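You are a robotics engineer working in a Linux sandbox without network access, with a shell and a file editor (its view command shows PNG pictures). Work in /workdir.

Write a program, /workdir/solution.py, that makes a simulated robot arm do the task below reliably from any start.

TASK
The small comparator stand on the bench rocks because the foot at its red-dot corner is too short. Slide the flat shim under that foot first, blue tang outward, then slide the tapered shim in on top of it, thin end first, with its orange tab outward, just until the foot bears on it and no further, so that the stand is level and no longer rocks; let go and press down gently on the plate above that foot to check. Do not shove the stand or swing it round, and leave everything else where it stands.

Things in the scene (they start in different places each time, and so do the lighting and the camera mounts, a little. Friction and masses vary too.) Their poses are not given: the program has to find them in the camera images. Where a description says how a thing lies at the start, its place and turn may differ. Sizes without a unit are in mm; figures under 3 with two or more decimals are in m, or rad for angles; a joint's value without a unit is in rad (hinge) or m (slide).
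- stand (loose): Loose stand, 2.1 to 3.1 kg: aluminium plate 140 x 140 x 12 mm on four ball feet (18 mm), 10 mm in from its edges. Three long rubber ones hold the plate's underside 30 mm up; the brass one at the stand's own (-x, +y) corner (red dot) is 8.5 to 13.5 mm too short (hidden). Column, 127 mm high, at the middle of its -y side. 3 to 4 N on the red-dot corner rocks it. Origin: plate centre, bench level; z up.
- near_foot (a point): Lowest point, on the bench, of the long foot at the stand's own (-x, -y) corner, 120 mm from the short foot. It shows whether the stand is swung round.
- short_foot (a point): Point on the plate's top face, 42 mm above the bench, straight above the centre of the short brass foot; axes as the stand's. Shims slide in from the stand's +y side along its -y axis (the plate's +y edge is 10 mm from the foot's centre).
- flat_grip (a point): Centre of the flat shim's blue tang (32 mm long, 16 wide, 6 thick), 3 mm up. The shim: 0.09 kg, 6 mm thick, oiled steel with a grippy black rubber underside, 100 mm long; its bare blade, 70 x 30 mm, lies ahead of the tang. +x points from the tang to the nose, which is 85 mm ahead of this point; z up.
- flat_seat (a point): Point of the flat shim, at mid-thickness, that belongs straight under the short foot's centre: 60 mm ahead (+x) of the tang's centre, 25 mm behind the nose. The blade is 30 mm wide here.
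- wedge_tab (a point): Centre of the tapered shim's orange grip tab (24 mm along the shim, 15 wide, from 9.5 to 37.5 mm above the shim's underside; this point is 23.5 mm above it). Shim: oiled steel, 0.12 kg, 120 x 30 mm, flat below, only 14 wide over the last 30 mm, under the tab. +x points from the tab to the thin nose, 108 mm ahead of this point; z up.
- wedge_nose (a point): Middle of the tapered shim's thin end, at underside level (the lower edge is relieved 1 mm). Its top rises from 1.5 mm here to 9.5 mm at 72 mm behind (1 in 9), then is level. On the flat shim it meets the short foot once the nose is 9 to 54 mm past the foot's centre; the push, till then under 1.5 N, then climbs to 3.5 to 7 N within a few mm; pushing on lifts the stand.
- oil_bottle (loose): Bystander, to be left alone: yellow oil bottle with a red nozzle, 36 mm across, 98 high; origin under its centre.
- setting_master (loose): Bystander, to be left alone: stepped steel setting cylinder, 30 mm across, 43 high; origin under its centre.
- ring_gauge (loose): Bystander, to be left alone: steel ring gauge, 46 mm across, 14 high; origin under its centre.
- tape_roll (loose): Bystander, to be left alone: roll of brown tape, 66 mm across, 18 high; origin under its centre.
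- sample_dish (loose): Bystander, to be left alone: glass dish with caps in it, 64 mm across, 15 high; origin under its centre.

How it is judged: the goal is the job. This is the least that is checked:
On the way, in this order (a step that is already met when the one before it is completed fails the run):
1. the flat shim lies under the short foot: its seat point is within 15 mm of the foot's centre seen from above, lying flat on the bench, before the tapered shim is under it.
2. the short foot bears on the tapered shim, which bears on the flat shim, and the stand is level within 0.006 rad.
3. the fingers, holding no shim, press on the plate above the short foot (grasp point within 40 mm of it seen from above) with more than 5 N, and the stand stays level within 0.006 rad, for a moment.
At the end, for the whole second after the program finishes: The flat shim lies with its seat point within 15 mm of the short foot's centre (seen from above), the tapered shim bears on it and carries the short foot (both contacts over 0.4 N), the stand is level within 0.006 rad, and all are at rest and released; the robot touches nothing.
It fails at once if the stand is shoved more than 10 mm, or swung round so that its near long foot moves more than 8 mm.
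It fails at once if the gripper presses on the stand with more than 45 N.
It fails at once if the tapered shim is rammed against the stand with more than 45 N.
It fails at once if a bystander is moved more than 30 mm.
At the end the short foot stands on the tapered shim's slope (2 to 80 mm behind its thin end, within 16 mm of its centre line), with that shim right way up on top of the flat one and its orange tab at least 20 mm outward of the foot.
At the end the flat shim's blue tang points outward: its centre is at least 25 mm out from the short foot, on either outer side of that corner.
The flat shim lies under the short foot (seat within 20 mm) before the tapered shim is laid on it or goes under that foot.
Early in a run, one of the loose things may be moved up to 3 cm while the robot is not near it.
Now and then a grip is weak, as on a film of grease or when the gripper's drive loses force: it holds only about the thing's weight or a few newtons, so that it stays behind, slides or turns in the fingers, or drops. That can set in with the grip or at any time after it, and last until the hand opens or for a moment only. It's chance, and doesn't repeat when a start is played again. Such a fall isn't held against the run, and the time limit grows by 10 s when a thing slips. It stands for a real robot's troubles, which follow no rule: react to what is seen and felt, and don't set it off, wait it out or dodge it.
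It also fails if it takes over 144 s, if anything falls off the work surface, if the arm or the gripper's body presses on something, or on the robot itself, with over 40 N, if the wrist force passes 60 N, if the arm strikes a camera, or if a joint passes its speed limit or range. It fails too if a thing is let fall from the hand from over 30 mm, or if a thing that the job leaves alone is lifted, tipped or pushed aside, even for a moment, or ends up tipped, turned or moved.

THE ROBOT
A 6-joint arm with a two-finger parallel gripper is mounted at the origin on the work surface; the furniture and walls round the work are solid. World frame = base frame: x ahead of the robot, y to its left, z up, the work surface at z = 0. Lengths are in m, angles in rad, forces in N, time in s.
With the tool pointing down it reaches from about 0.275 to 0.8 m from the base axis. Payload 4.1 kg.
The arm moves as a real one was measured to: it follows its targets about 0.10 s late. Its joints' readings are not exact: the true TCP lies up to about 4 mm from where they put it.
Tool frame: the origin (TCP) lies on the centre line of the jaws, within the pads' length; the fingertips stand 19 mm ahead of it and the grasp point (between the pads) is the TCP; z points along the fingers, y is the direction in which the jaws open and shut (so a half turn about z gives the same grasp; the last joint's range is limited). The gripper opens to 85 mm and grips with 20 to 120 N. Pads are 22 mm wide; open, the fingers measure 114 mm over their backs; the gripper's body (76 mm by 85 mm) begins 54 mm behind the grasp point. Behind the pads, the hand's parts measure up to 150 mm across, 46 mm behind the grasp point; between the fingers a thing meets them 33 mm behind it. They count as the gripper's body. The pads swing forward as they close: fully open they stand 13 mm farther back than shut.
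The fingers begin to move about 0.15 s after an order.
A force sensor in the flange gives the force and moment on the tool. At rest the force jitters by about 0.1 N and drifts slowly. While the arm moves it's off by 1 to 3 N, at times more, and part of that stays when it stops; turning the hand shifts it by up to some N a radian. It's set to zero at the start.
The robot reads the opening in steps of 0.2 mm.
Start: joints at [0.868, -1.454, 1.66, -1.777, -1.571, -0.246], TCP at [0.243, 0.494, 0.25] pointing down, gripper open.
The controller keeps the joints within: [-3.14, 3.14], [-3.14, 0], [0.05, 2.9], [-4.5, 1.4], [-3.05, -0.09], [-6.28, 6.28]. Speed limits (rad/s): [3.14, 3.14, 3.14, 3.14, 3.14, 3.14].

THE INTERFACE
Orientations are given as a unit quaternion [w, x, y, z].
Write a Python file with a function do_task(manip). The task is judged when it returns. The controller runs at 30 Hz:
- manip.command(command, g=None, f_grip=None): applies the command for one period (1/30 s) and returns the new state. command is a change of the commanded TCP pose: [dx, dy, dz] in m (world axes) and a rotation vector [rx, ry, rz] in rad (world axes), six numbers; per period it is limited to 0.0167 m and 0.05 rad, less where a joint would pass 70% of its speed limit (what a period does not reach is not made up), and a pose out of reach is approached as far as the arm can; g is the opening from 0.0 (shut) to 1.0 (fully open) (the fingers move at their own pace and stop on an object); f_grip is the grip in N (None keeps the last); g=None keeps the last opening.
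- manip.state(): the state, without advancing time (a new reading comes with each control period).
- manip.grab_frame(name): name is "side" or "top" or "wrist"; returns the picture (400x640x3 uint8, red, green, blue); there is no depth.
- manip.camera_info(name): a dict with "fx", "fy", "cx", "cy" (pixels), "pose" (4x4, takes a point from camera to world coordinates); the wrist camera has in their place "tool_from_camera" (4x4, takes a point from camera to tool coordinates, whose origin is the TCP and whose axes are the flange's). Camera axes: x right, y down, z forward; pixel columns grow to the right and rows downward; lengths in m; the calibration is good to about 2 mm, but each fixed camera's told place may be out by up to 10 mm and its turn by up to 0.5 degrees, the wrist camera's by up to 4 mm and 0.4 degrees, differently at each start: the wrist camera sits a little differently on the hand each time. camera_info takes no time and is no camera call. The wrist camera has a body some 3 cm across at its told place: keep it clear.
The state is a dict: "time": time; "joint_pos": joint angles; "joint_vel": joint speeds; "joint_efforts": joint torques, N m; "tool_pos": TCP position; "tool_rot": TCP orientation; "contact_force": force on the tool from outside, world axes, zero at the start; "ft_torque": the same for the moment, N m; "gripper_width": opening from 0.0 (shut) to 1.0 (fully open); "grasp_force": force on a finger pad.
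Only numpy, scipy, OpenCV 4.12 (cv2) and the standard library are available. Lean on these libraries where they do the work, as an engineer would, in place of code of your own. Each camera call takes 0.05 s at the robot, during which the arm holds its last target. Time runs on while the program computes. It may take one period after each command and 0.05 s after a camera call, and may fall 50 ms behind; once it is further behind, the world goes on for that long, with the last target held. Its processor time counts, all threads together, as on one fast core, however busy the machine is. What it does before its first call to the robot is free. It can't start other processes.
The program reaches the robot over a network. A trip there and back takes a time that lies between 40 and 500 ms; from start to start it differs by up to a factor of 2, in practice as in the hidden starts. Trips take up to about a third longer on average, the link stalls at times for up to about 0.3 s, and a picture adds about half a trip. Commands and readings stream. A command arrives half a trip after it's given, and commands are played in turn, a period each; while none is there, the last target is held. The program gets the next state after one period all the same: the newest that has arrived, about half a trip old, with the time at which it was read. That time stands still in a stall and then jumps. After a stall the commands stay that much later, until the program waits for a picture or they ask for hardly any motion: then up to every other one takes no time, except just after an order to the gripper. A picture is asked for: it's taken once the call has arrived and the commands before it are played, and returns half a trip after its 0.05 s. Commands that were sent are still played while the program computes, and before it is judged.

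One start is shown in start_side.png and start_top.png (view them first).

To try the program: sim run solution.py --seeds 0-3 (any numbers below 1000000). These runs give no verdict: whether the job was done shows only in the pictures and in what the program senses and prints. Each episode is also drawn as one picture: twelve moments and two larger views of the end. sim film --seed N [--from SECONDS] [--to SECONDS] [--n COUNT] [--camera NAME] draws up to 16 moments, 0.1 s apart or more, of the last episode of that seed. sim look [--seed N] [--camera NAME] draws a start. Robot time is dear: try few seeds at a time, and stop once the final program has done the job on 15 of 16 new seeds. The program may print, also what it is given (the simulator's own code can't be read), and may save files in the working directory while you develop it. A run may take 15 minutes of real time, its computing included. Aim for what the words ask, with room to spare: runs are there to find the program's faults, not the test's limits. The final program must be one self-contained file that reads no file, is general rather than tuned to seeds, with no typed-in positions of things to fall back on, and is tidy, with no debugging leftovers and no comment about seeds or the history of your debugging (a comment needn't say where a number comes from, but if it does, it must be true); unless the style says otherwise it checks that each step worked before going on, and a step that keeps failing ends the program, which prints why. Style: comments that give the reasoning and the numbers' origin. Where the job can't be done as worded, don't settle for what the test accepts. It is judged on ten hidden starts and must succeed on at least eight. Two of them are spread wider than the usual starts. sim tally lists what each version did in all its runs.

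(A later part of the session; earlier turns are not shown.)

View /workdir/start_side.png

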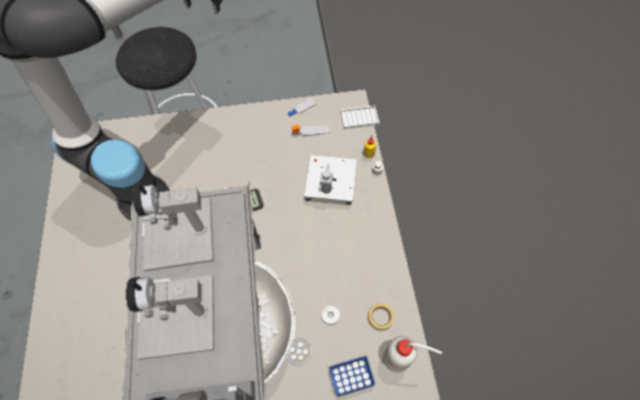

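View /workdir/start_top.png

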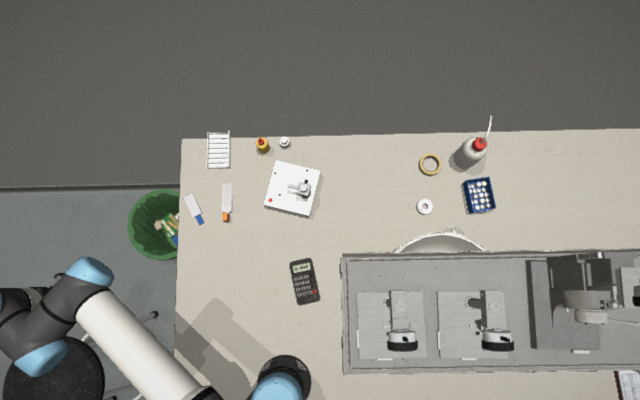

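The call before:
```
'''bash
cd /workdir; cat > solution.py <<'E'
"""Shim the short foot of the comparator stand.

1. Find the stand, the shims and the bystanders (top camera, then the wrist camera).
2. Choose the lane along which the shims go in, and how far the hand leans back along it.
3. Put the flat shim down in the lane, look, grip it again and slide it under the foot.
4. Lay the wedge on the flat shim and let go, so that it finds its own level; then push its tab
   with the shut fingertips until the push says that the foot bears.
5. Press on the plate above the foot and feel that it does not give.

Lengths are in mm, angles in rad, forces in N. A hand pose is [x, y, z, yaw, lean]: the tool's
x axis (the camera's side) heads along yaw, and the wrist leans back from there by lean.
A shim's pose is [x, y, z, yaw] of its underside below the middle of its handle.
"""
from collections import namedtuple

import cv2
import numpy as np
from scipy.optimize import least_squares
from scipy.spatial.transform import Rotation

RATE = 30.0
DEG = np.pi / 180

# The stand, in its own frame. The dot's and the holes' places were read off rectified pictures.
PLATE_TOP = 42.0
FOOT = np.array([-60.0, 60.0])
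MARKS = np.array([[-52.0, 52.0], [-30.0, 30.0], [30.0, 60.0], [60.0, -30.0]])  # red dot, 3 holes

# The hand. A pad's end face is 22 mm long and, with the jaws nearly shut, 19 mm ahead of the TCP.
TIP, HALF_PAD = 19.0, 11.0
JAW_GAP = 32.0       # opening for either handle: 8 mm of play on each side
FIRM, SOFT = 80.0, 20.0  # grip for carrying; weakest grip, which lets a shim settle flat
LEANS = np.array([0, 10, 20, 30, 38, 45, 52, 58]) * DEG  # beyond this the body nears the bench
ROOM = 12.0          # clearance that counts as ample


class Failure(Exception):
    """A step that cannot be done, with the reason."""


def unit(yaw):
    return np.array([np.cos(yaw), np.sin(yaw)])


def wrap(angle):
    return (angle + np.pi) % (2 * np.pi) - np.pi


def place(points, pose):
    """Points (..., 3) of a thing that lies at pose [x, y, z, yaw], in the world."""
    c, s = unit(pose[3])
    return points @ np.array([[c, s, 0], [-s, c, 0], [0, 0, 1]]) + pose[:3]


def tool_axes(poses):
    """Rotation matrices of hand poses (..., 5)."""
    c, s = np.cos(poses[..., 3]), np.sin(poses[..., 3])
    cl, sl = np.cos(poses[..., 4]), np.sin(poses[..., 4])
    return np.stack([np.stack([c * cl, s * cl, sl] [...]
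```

View /workdir/m.png

```text
corr [ 3.13 -0.89  3.5 ]
top (array([413.79, 329.4 ,   0.  ,   0.81]), np.float64(4.473734009048967)) (array([503.43, 206.73,   0.  ,   0.41]), np.float64(3.0067468152670123)) [ 509.82 -107.66   42.  ] None 0.03
wrist (array([516.87,  58.9 ,   0.  ,   0.01]), np.float64(1.4519647773133415)) (array([499.16, 206.75,   0.  ,   0.4 ]), np.float64(0.7745665068487336)) None None 0.03
wrist None None [ 523.29 -180.31   -0.1    -0.54] None 0.01
top (array([413.84, 329.81,   0.  ,   0.46]), np.float64(3.602580077906891)) (array([503.69, 206.07,   0.  ,   0.39]), np.float64(3.0477285996499255)) [ 510.3  -107.32   42.  ] None 0.02
wrist None None [ 523.72 -179.81    2.9    -0.53] None 0.01
corr [2.65 2.99 2.73]
top (array([399.89, 337.31,   0.  ,   0.79]), np.float64(5.277921783397682)) (array([424.69,  99.  ,   0.  ,  -0.51]), np.float64(2.628868225415027)) [ 436.65 -142.5    42.  ] None 0.03
wrist None None None None 0.01
wrist (array([459.2 , 164.76,   0.  ,  -0.  ]), np.float64(1.3926756135391585)) (array([434.89,  87.01,   0.  ,  -0.51]), np.float64(0.8065611581604041)) None None 0.02
wrist None None [ 503.35 -202.24    0.28    0.12] None 0.01
wrist (array([449.66, 143.41,   0.  ,  -0.  ]), np.float64(1.1101377216849013)) (array([434.39,  84.14,   0.  ,  -0.5 ]), np.float64(0.5748995735881323)) None None 0.03
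0 no bottle
1 no bottle
2 no bottle
3 no bottle
4 no bottle
5 no bottle
6 no bottle
7 no bottle
8 no bottle
9 no bottle
10 no bottle
11 no bottle
12 no bottle
13 no bottle
14 no bottle
15 no bottle
16 no bottle
17 no bottle
18 no bottle
19 no bottle
20 no bottle
21 no bottle
22 no bottle
23 no bottle
24 no bottle
25 no bottle
26 no bottle
27 no bottle
28 no bottle
29 no bottle
30 no bottle
31 no bottle
32 no bottle
33 no bottle
34 no bottle
35 no bottle
36 no bottle
37 no bottle
38 wedge missing
38 no bottle
39 no bottle
40 no bottle
41 no bottle
42 no bottle
43 no bottle
44 no bottle
45 no bottle
46 no bottle
47 no bottle
48 no bottle
49 no bottle
50 no bottle
51 no bottle
52 no bottle
53 no bottle
54 wedge missing
54 no bottle
55 no bottle
56 no bottle
57 no bottle
58 no bottle
59 no bottle
```

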